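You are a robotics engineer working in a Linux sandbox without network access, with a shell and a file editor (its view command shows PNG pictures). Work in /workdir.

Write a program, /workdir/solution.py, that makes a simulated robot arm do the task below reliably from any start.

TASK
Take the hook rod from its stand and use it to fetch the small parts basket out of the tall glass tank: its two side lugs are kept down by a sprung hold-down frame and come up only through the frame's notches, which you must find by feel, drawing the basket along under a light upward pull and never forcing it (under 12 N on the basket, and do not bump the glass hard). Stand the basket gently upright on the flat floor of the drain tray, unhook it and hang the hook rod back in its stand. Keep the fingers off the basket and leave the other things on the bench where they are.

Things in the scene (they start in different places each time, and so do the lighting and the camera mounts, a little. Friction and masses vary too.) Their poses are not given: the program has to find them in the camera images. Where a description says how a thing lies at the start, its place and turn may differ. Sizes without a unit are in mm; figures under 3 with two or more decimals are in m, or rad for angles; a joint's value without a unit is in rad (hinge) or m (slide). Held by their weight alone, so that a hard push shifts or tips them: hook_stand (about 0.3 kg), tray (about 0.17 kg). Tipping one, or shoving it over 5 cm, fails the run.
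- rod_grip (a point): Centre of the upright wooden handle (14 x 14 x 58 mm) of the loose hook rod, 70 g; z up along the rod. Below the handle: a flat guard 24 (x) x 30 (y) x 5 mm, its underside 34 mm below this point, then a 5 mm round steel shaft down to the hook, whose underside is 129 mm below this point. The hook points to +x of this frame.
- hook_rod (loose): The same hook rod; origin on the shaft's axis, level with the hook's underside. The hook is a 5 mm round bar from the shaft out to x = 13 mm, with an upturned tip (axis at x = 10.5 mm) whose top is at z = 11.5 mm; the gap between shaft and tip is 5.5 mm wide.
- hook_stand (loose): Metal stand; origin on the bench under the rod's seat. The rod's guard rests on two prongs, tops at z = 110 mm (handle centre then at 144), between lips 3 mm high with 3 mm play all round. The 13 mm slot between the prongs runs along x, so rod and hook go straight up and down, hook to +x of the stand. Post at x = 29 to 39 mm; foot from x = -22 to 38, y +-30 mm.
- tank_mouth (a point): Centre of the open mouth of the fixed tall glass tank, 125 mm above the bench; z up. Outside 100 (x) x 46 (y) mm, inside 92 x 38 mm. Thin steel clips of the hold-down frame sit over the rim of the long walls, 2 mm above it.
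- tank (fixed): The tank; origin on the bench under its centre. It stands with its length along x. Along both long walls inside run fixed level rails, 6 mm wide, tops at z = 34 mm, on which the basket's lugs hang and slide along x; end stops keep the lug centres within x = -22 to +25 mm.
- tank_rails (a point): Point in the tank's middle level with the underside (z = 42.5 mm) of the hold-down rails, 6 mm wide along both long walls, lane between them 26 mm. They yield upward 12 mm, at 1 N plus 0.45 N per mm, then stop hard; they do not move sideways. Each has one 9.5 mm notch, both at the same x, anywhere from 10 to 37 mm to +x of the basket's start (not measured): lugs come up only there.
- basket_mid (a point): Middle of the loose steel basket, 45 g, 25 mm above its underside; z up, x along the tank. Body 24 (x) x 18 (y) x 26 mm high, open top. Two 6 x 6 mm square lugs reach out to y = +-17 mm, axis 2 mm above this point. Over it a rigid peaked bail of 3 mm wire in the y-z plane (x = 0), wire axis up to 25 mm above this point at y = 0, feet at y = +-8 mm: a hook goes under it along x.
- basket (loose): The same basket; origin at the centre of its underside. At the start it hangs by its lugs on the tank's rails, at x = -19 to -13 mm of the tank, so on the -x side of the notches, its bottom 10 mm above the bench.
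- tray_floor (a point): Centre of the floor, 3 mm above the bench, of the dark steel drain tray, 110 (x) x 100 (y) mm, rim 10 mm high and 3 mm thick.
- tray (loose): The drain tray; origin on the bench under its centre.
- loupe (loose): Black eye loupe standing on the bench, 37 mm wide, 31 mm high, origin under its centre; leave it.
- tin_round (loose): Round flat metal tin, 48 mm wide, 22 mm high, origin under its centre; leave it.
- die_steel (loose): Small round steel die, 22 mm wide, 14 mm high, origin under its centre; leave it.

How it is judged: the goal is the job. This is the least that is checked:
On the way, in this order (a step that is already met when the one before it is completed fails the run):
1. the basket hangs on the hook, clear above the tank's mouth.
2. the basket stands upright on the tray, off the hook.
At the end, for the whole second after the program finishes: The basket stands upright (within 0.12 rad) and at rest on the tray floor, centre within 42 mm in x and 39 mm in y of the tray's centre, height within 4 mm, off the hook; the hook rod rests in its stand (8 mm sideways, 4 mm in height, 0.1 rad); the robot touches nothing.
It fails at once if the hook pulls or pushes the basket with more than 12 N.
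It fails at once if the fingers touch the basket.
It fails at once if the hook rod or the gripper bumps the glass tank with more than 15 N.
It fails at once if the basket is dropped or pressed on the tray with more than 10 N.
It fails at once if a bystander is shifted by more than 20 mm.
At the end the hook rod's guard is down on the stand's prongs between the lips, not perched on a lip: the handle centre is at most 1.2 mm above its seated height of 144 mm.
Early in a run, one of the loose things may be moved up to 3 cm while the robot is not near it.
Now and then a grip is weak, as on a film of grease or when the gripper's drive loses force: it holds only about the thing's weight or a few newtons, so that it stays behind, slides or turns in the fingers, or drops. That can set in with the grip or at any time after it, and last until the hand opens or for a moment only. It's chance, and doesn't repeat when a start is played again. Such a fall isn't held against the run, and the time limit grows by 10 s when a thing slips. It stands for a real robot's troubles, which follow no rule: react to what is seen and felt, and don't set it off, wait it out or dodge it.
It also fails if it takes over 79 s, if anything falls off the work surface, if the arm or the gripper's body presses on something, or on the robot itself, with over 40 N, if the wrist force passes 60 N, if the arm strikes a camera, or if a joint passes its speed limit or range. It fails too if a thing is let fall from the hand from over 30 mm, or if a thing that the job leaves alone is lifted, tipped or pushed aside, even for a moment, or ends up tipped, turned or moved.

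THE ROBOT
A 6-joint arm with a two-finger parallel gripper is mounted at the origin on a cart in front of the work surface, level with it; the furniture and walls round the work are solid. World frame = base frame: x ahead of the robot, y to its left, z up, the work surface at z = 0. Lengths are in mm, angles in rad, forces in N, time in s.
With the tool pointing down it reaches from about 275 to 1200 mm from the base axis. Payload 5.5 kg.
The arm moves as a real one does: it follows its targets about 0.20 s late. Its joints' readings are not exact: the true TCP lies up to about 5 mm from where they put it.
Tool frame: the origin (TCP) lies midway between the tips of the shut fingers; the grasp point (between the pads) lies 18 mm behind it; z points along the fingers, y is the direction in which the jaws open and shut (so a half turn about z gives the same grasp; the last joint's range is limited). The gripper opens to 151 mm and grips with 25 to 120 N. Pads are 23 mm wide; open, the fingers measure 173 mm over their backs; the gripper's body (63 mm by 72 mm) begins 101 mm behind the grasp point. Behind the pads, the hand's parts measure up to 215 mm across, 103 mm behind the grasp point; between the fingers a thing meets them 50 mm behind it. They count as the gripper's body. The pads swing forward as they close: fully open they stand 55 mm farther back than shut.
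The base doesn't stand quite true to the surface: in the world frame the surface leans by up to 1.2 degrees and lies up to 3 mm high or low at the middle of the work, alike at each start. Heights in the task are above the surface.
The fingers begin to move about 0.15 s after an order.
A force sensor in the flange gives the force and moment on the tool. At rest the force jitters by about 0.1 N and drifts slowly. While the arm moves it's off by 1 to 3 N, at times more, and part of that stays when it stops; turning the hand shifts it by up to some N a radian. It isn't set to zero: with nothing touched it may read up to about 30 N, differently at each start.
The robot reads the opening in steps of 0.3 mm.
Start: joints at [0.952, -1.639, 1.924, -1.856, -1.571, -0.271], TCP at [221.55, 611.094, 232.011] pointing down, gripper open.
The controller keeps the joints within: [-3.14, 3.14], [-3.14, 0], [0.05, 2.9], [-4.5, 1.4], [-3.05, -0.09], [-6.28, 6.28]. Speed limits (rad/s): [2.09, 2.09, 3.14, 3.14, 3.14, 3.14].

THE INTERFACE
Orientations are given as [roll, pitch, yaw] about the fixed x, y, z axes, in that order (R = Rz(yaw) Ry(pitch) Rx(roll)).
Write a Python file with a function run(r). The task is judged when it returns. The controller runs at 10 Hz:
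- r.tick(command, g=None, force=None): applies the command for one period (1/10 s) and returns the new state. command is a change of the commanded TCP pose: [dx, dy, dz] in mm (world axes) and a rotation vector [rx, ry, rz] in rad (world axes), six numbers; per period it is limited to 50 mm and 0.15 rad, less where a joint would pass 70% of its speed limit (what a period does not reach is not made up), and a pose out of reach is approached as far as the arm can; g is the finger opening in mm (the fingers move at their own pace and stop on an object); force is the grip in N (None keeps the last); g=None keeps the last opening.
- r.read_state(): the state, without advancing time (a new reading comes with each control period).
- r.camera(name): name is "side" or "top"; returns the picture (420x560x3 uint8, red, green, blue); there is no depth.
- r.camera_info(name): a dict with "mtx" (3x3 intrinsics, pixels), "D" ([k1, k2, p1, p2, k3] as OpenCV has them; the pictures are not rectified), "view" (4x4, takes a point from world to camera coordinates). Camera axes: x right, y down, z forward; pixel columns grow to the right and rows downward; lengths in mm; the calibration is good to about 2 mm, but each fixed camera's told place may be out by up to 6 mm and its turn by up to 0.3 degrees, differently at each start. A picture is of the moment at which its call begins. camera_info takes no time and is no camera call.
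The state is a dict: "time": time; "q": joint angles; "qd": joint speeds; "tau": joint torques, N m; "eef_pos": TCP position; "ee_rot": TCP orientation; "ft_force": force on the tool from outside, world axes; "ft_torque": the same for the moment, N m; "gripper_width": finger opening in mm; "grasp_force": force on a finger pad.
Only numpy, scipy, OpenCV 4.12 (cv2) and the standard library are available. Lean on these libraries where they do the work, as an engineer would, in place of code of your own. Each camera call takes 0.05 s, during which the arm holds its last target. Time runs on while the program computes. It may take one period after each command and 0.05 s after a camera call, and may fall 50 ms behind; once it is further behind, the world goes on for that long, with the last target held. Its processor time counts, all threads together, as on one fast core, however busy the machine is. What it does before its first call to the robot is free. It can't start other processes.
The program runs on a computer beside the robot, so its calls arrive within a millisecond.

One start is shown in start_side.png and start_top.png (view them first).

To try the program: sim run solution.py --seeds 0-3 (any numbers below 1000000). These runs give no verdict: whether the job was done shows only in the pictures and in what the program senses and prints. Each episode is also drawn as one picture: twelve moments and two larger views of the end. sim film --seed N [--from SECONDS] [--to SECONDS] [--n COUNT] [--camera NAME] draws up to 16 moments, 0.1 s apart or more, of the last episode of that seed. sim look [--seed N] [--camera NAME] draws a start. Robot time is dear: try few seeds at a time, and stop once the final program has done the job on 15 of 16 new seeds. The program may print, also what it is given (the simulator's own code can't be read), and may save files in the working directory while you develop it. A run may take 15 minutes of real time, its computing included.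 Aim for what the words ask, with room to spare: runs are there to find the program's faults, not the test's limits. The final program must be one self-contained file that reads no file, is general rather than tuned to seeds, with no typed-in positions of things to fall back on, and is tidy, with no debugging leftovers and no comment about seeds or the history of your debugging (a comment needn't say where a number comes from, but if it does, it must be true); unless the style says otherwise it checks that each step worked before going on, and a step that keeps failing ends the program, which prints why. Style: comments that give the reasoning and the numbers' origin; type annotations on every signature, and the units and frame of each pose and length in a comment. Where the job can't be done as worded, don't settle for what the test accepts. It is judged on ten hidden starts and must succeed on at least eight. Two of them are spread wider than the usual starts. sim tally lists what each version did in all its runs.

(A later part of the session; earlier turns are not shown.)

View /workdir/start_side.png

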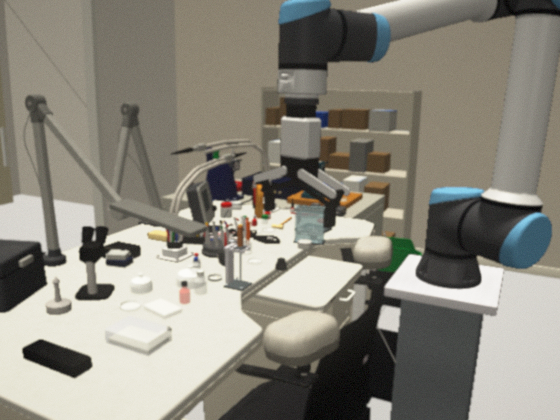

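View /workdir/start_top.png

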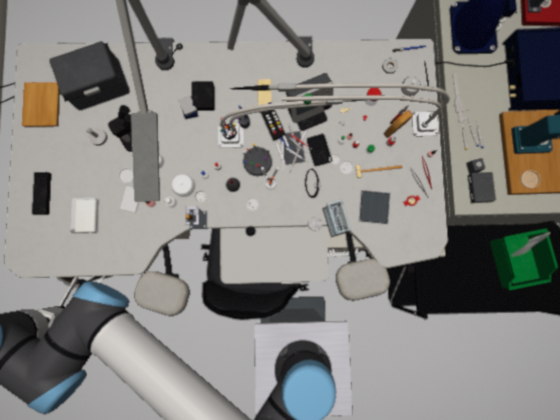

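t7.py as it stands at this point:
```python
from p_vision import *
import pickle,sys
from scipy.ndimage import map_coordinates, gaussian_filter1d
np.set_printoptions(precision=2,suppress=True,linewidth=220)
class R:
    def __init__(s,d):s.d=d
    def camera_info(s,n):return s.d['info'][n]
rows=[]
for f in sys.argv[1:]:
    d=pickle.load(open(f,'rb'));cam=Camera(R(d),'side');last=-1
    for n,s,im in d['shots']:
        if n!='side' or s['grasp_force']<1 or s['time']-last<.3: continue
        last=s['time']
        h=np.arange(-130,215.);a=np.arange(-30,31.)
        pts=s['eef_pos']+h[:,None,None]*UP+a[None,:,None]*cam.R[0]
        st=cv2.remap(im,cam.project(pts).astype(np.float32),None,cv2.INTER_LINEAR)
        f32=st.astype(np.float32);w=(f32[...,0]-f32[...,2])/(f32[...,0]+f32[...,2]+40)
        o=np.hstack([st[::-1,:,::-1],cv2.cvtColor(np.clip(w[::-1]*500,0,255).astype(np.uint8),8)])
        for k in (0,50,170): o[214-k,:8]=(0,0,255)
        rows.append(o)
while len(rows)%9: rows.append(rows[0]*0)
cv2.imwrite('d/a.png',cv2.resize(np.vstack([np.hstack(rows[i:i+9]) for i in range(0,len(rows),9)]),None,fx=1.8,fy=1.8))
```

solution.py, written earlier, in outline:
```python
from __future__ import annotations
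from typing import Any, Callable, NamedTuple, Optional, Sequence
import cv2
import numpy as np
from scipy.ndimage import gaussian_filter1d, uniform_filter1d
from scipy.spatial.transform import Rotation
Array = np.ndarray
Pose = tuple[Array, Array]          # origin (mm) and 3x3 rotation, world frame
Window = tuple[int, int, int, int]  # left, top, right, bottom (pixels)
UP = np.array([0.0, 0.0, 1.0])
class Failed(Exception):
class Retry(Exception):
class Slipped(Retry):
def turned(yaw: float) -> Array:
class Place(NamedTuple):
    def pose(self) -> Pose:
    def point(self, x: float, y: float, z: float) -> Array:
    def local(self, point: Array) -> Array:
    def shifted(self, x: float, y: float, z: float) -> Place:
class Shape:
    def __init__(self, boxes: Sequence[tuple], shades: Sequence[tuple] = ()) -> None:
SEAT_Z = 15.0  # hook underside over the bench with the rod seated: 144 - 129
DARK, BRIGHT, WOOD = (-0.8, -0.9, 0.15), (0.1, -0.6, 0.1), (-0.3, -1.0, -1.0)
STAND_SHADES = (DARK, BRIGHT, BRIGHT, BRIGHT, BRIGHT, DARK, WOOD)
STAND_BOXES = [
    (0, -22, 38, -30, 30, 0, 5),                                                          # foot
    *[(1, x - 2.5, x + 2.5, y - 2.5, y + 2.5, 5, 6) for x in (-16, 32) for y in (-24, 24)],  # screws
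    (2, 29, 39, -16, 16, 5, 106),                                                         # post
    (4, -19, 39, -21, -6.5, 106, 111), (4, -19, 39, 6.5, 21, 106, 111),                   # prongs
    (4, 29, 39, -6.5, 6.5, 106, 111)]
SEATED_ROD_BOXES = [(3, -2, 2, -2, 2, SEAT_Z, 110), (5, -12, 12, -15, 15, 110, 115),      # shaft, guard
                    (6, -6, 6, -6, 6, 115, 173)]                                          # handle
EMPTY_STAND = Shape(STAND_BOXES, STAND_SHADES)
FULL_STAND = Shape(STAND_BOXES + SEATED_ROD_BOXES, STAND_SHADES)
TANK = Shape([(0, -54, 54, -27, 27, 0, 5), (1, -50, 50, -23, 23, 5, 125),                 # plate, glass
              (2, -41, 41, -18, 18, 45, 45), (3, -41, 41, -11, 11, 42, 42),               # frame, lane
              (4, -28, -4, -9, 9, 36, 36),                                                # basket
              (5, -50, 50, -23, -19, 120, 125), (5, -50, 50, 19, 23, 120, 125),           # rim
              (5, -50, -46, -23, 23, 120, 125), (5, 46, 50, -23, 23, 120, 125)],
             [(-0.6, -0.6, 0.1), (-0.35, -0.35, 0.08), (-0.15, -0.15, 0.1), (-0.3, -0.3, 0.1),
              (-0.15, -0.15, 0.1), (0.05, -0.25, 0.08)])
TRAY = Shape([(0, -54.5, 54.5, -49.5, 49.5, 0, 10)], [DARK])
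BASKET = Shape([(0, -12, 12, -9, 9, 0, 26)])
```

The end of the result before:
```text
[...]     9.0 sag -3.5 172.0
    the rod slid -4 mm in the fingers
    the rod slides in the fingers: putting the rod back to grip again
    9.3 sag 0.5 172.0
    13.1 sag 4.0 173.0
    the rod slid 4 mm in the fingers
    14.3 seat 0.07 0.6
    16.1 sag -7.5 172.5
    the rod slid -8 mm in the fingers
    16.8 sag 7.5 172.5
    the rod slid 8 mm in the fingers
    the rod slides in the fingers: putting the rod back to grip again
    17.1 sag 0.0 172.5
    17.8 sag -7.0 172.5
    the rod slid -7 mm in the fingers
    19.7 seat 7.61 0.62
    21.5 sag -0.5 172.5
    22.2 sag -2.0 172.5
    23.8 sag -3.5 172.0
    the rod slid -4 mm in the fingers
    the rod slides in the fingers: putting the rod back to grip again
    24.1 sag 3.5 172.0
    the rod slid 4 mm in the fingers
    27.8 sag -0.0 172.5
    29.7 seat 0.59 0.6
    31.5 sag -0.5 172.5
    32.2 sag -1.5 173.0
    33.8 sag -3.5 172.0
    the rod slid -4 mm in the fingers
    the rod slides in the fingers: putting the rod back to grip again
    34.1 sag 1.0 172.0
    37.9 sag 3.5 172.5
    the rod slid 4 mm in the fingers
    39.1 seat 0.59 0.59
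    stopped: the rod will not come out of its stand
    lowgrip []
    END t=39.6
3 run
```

```bash
cd /workdir; cat > t7.py <<'E'
from solution import *
import pickle,sys
np.set_printoptions(precision=2,suppress=True,linewidth=220)
class R:
    def __init__(s,d):s.d=d
    def camera_info(s,n):return s.d['info'][n]
def samples(f):
    d=pickle.load(open(f,'rb'));cam=Camera(R(d),'side');S=[x for x in d['shots'] if x[0]=='side'];last=-1
    for k,(n,s,im) in enumerate(S[:-1]):
        if s['grasp_force']<1 or s['time']-last<.25: continue
        last=s['time'];yield cam,s,(im.astype(np.float32)+S[k+1][2])/2
if __name__=='__main__':
  rows=[]
  for f in sys.argv[1:]:
    for cam,s,im in list(samples(f))[:14]:
        st=side_strip(cam,im,s['eef_pos'],7,np.arange(20,-20.,-.5),np.arange(80,-45.,-.5))
        o=np.clip(st[...,::-1]*1.3,0,255).astype(np.uint8);cv2.putText(o,'%.1f'%s['time'],(0,12),0,.4,(0,0,255));rows.append(o)
  while len(rows)%14: rows.append(rows[0]*0)
  cv2.imwrite('d/a.png',cv2.resize(np.vstack([np.hstack(rows[i:i+14]) for i in range(0,len(rows),14)]),None,fx=1.7,fy=1.7))
E
ls d/r*; python3 t7.py d/r000.pkl d/r002.pkl d/e004.pkl
```

View /workdir/d/a.png

```text
d/r000.pkl
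d/r002.pkl
```

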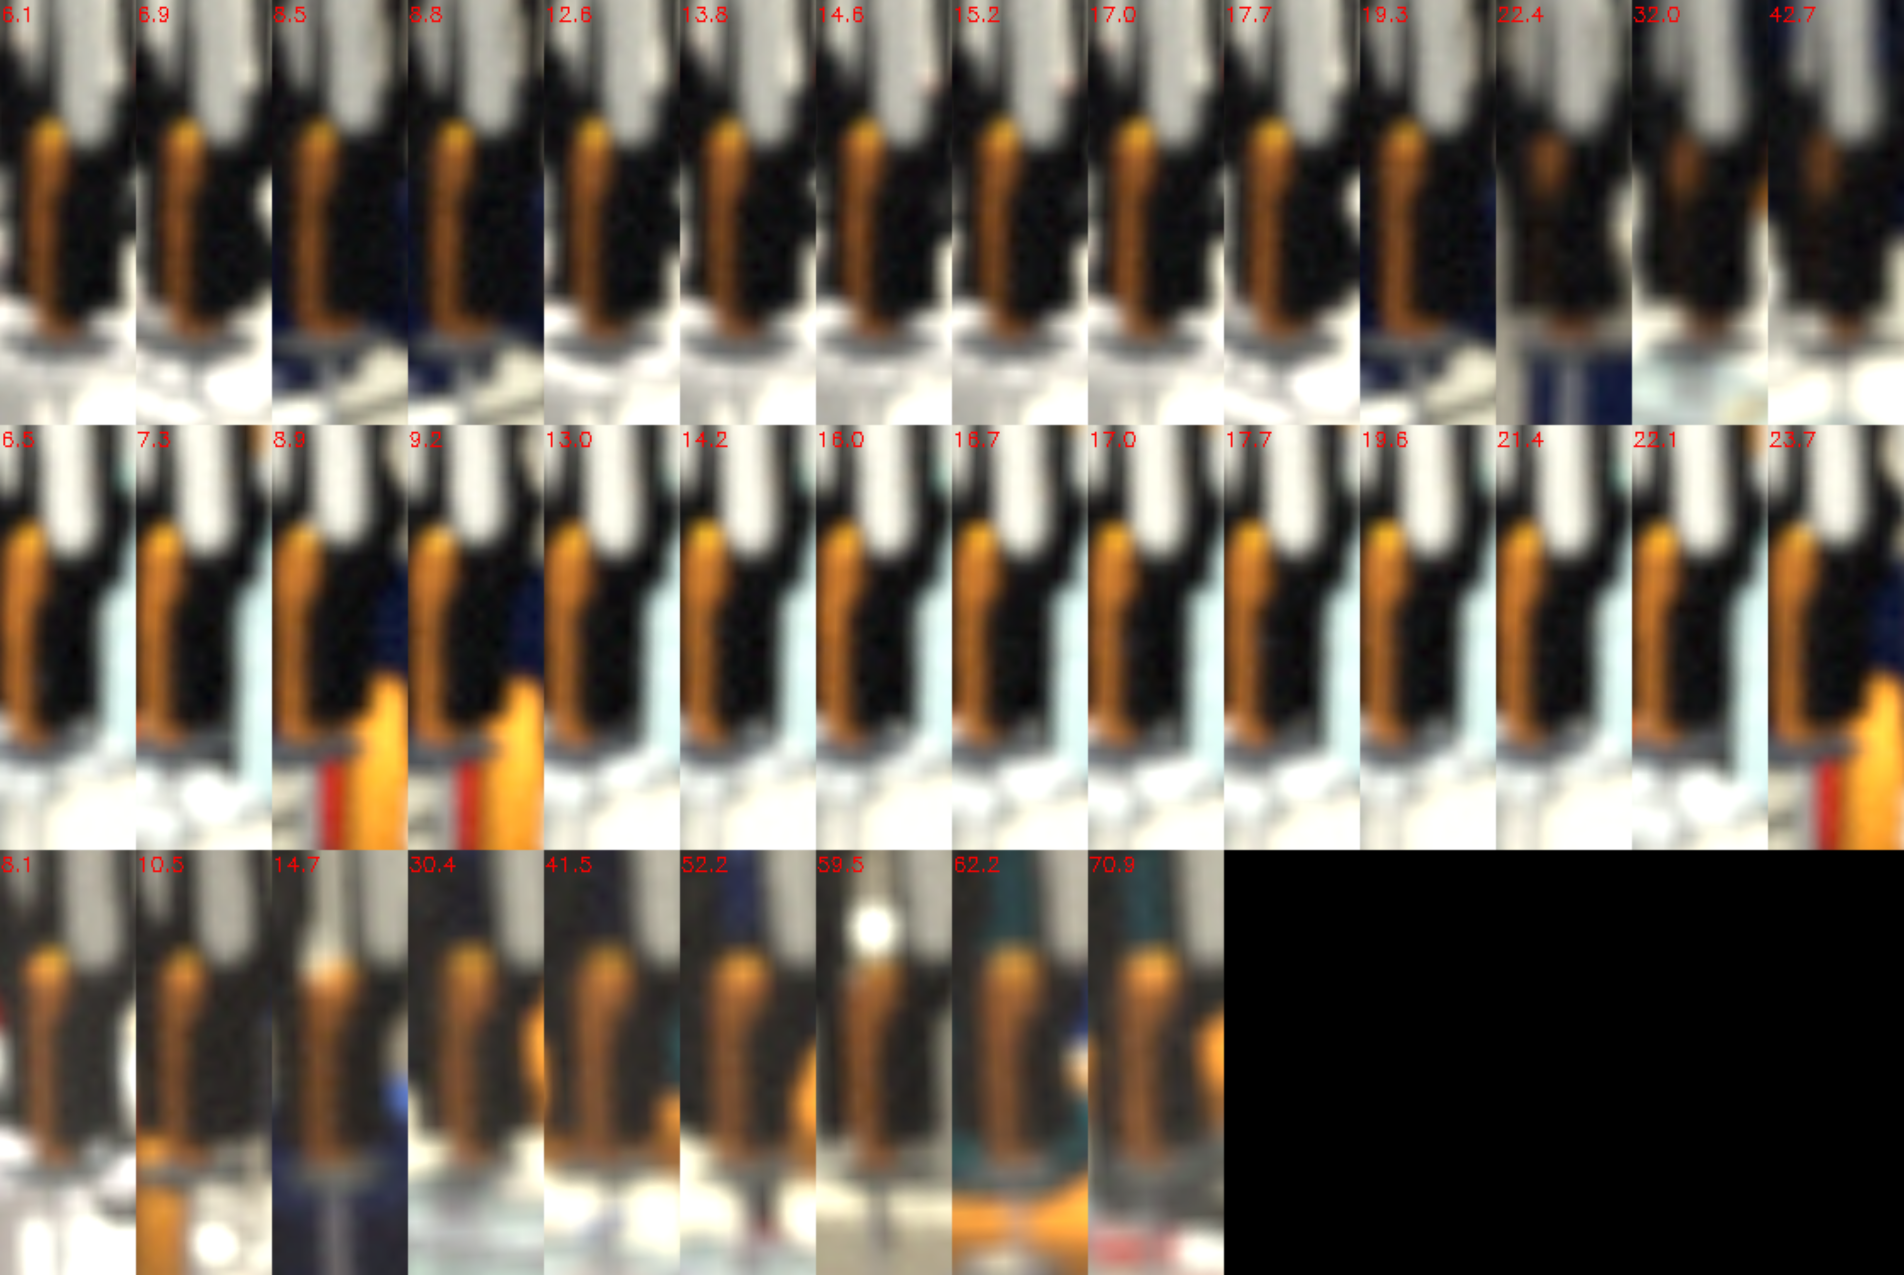

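```bash
cd /workdir; cat > t8.py <<'E'
from t7 import *
from scipy.signal import find_peaks
OFF={'r000':(-1.53,10.45),'r002':(-8.44,5.54),'e003':(-.53,-5.06),'e004':(-2.18,3.7)}
def gauge(side,im,tcp,yaw):
    grey=np.median(side_strip(side,im,tcp,21,np.arange(-8.,9,2),np.arange(185.,215,2)),axis=(0,1))
    edge=body_edge(side,im,tcp,yaw)
    heights=np.arange(6,-65,-.25)
    across=np.arange(-7.,7.1)
    st=side_strip(side,im,np.r_[tcp[:2],edge-171],7,across,heights)/grey
    c=st[...,0]-st[...,2]
    c=uniform_filter1d(c,5,axis=1)[:,2:-2]
    fall=-gaussian_filter1d(c,6,axis=0,order=1)*4*8
    out=[]
    f=fall[:,3:-3].mean(1);pk,_=find_peaks(f,height=.12)
    pk=[k for k in pk if heights[k]<-3]
    return edge-tcp[2],[(heights[k],round(float(f[k]),2)) for k in pk[:3]],c[:,3:-3].mean(1)
for f in OFF:
    first=True;print(f)
    for cam,s,im in samples(f'd/{f}.pkl'):
        if first:
            p=s['eef_pos'];cam.K[:2,2]+=cam.project(p+np.array(OFF[f])@cam.R[:2])-cam.project(p);first=False
        e,pk,c=gauge(cam,im,s['eef_pos'],s['ee_rot'][2]-np.pi/2)
        print('%.1f z=%.0f e=%.1f'%(s['time'],s['eef_pos'][2],e),[(float(a),b) for a,b in pk],c[8:130:10])
E
python3 t8.py
```

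```text
r000
6.1 z=123 e=171.5 [(-9.5, 0.37)] [ 0.09  0.09  0.15  0.23  0.27  0.18  0.06 -0.01 -0.02 -0.01 -0.    0.01  0.01]
6.9 z=137 e=171.5 [(-9.75, 0.39)] [ 0.08  0.09  0.14  0.24  0.28  0.19  0.06 -0.02 -0.03 -0.02 -0.02 -0.02 -0.02]
8.5 z=271 e=170.5 [(-8.5, 0.45)] [ 0.04  0.07  0.18  0.3   0.3   0.17  0.03 -0.04 -0.05 -0.04 -0.02  0.01  0.02]
8.8 z=272 e=170.5 [(-9.0, 0.43)] [ 0.05  0.08  0.16  0.29  0.31  0.18  0.03 -0.03 -0.05 -0.04 -0.02 -0.    0.02]
12.6 z=126 e=171.5 [(-9.5, 0.36)] [ 0.1   0.1   0.13  0.22  0.26  0.18  0.06 -0.01 -0.01 -0.   -0.   -0.    0.01]
13.8 z=123 e=172.0 [(-9.5, 0.4)] [ 0.09  0.1   0.14  0.21  0.26  0.2   0.05 -0.02 -0.02 -0.01 -0.    0.01  0.01]
14.6 z=123 e=172.0 [(-9.5, 0.38)] [ 0.09  0.09  0.13  0.21  0.26  0.19  0.05 -0.02 -0.01 -0.01 -0.01 -0.01 -0.  ]
15.2 z=123 e=171.5 [(-9.5, 0.37)] [ 0.09  0.09  0.14  0.24  0.27  0.18  0.06 -0.02 -0.02 -0.01 -0.01 -0.    0.01]
17.0 z=123 e=172.0 [(-10.25, 0.36)] [ 0.1   0.09  0.13  0.2   0.25  0.21  0.09 -0.01 -0.02 -0.    0.01  0.01  0.01]
17.7 z=137 e=171.5 [(-9.5, 0.38)] [ 0.1   0.09  0.14  0.24  0.28  0.18  0.05 -0.02 -0.03 -0.02 -0.02 -0.02 -0.02]
19.3 z=271 e=170.5 [(-8.5, 0.43)] [ 0.06  0.08  0.17  0.3   0.29  0.16  0.03 -0.04 -0.05 -0.04 -0.01  0.02  0.03]
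22.4 z=272 e=171.5 [(-8.75, 0.3)] [ 0.01  0.07  0.14  0.2   0.19  0.09  0.   -0.06 -0.1  -0.12 -0.13 -0.13 -0.13]
32.0 z=150 e=172.5 [(-9.25, 0.25)] [ 0.03  0.07  0.13  0.17  0.15  0.09  0.   -0.05 -0.06 -0.07 -0.06 -0.06 -0.07]
42.7 z=166 e=173.0 [(-9.75, 0.19), (-30.75, 0.13)] [-0.    0.02  0.08  0.14  0.16  0.11  0.05  0.01  0.03  0.04  0.04  0.04  0.03]
45.8 z=299 e=171.5 [(-8.0, 0.31), (-30.75, 0.17)] [0.02 0.08 0.18 0.27 0.23 0.12 0.04 0.01 0.03 0.05 0.05 0.05 0.05]
49.4 z=181 e=172.5 [(-8.5, 0.26), (-55.0, 0.24), (-62.0, 0.2)] [ 0.08  0.11  0.18  0.2   0.18  0.09  0.02 -0.05 -0.11 -0.15 -0.17 -0.16 -0.15]
58.3 z=272 e=170.5 [(-9.25, 0.4)] [ 0.03  0.04  0.14  0.27  0.29  0.19  0.06 -0.01 -0.04 -0.04 -0.02  0.01  0.04]
62.0 z=129 e=171.5 [(-9.5, 0.38)] [ 0.09  0.11  0.15  0.22  0.26  0.19  0.06 -0.02 -0.02 -0.02 -0.01 -0.   -0.01]
63.9 z=123 e=171.5 [(-9.25, 0.39)] [ 0.1   0.12  0.15  0.24  0.27  0.19  0.06 -0.02 -0.02 -0.01 -0.    0.01  0.02]
r002
6.5 z=122 e=172.5 [(-10.25, 0.36)] [ 0.13  0.14  0.16  0.2   0.23  0.2   0.07 -0.03 -0.04 -0.05 -0.05 -0.04 -0.01]
7.3 z=136 e=172.5 [(-10.0, 0.39)] [ 0.14  0.14  0.15  0.22  0.26  0.2   0.07 -0.03 -0.04 -0.04 -0.04 -0.04 -0.04]
8.9 z=270 e=172.0 [(-9.25, 0.39)] [0.14 0.15 0.19 0.27 0.3  0.2  0.05 0.01 0.06 0.11 0.12 0.13 0.14]
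9.2 z=271 e=172.0 [(-9.5, 0.43)] [0.13 0.13 0.17 0.27 0.31 0.22 0.08 0.01 0.05 0.11 0.12 0.13 0.13]
13.0 z=125 e=172.5 [(-10.0, 0.39)] [ 0.13  0.13  0.16  0.23  0.27  0.22  0.07 -0.02 -0.04 -0.04 -0.04 -0.05 -0.04]
14.2 z=123 e=172.5 [(-10.0, 0.35)] [ 0.12  0.12  0.16  0.23  0.25  0.19  0.06 -0.02 -0.05 -0.05 -0.05 -0.04 -0.02]
16.0 z=122 e=172.5 [(-10.25, 0.32)] [ 0.13  0.14  0.15  0.2   0.23  0.19  0.07 -0.02 -0.04 -0.05 -0.05 -0.04 -0.02]
16.7 z=129 e=172.5 [(-10.0, 0.33)] [ 0.13  0.12  0.15  0.2   0.24  0.17  0.05 -0.02 -0.05 -0.04 -0.04 -0.04 -0.05]
17.0 z=129 e=172.5 [(-10.0, 0.37)] [ 0.12  0.13  0.15  0.23  0.28  0.19  0.06 -0.02 -0.05 -0.04 -0.03 -0.04 -0.05]
17.7 z=128 e=172.5 [(-10.25, 0.38)] [ 0.12  0.12  0.15  0.21  0.26  0.21  0.07 -0.02 -0.05 -0.04 -0.04 -0.04 -0.05]
19.6 z=123 e=172.5 [(-10.0, 0.35)] [ 0.12  0.13  0.17  0.23  0.25  0.19  0.05 -0.02 -0.04 -0.05 -0.05 -0.04 -0.02]
21.4 z=122 e=172.5 [(-10.0, 0.34)] [ 0.14  0.14  0.16  0.2   0.23  0.18  0.06 -0.03 -0.05 -0.05 -0.04 -0.04 -0.02]
22.1 z=136 e=172.5 [(-9.5, 0.39)] [ 0.13  0.13  0.15  0.23  0.27  0.2   0.07 -0.02 -0.04 -0.04 -0.04 -0.04 -0.03]
23.7 z=270 e=172.0 [(-9.0, 0.41)] [0.14 0.14 0.18 0.27 0.31 0.19 0.04 0.01 0.06 0.1  0.12 0.13 0.13]
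24.0 z=271 e=172.0 [(-9.5, 0.44)] [0.13 0.13 0.17 0.28 0.33 0.23 0.08 0.01 0.05 0.11 0.12 0.13 0.14]
27.7 z=129 e=172.5 [(-10.0, 0.33)] [ 0.12  0.12  0.14  0.2   0.25  0.18  0.06 -0.02 -0.04 -0.04 -0.04 -0.05 -0.05]
29.6 z=123 e=173.0 [(-10.25, 0.35)] [ 0.12  0.12  0.15  0.22  0.27  0.2   0.08 -0.01 -0.04 -0.05 -0.04 -0.04 -0.03]
31.4 z=122 e=172.5 [(-10.0, 0.34)] [ 0.13  0.14  0.16  0.21  0.24  0.19  0.07 -0.02 -0.05 -0.05 -0.05 -0.04 -0.02]
32.1 z=136 e=172.5 [(-10.0, 0.39)] [ 0.14  0.14  0.16  0.22  0.26  0.2   0.07 -0.03 -0.04 -0.03 -0.04 -0.04 -0.04]
33.7 z=270 e=172.0 [(-9.0, 0.41)] [0.13 0.14 0.18 0.26 0.31 0.19 0.04 0.01 0.07 0.1  0.12 0.13 0.14]
34.0 z=271 e=172.0 [(-9.5, 0.43)] [0.13 0.13 0.16 0.27 0.32 0.23 0.08 0.01 0.05 0.11 0.13 0.14 0.14]
37.8 z=125 e=172.5 [(-10.5, 0.37)] [ 0.11  0.12  0.16  0.22  0.26  0.22  0.08 -0.03 -0.04 -0.04 -0.05 -0.05 -0.04]
39.0 z=123 e=172.5 [(-10.0, 0.34)] [ 0.11  0.13  0.17  0.22  0.26  0.18  0.06 -0.02 -0.05 -0.05 -0.05 -0.03 -0.01]
e003
7.8 z=121 e=172.0 [(-7.75, 0.46)] [ 0.36  0.39  0.4   0.35  0.24  0.09 -0.03 -0.06 -0.05 -0.05 -0.05 -0.03  0.  ]
10.2 z=251 e=172.0 [(-21.75, 0.53)] [0.26 0.27 0.3  0.37 0.43 0.48 0.48 0.48 0.48 0.43 0.28 0.11 0.  ]
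14.6 z=247 e=172.0 [(-20.25, 0.39)] [ 0.28  0.29  0.33  0.4   0.42  0.44  0.45  0.45  0.39  0.3   0.17  0.05 -0.  ]
29.2 z=162 e=172.0 [(-20.25, 0.47)] [ 0.29  0.32  0.38  0.44  0.5   0.54  0.55  0.56  0.48  0.36  0.21  0.06 -0.01]
40.6 z=177 e=172.5 [(-21.75, 0.34)] [0.31 0.31 0.31 0.34 0.36 0.38 0.39 0.37 0.34 0.28 0.18 0.07 0.01]
51.3 z=177 e=172.5 [(-20.0, 0.43), (-41.25, 0.34)] [0.31 0.33 0.36 0.43 0.48 0.52 0.53 0.52 0.46 0.37 0.22 0.11 0.08]
e004
8.1 z=123 e=171.5 [(-9.5, 0.4)] [ 0.12  0.11  0.15  0.22  0.25  0.16  0.01 -0.04 -0.06 -0.06 -0.04 -0.04 -0.04]
10.5 z=252 e=170.0 [(-8.0, 0.41), (-62.5, 0.21)] [0.07 0.11 0.2  0.31 0.28 0.14 0.03 0.03 0.08 0.11 0.11 0.1  0.06]
14.7 z=241 e=170.0 [(-8.25, 0.38)] [ 0.22  0.25  0.28  0.31  0.23  0.11 -0.01 -0.06 -0.08 -0.09 -0.09 -0.07 -0.06]
30.4 z=150 e=171.0 [(-8.0, 0.35)] [ 0.25  0.26  0.29  0.29  0.24  0.12  0.02 -0.04 -0.06 -0.08 -0.08 -0.1  -0.11]
41.5 z=165 e=171.5 [(-7.25, 0.33), (-21.25, 0.18)] [ 0.25  0.26  0.29  0.29  0.24  0.12  0.05  0.03  0.03  0.01 -0.05 -0.11 -0.15]
52.2 z=165 e=171.0 [(-7.5, 0.32)] [0.25 0.25 0.29 0.29 0.22 0.12 0.02 0.01 0.02 0.03 0.04 0.05 0.04]
59.5 z=310 e=170.0 [(-8.5, 0.35), (-48.25, 0.55)] [0.24 0.26 0.3  0.33 0.26 0.16 0.05 0.01 0.05 0.06 0.05 0.04 0.03]
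62.2 z=163 e=171.0 [(-8.0, 0.36), (-30.25, 0.48)] [ 0.24  0.24  0.27  0.26  0.22  0.09  0.   -0.04  0.1   0.28  0.49  0.57  0.55]
70.9 z=116 e=172.0 [(-9.25, 0.32), (-37.75, 0.27), (-59.0, 0.12)] [ 0.3   0.31  0.31  0.3   0.26  0.16  0.06 -0.01 -0.03 -0.03 -0.03 -0.03  0.03]
```

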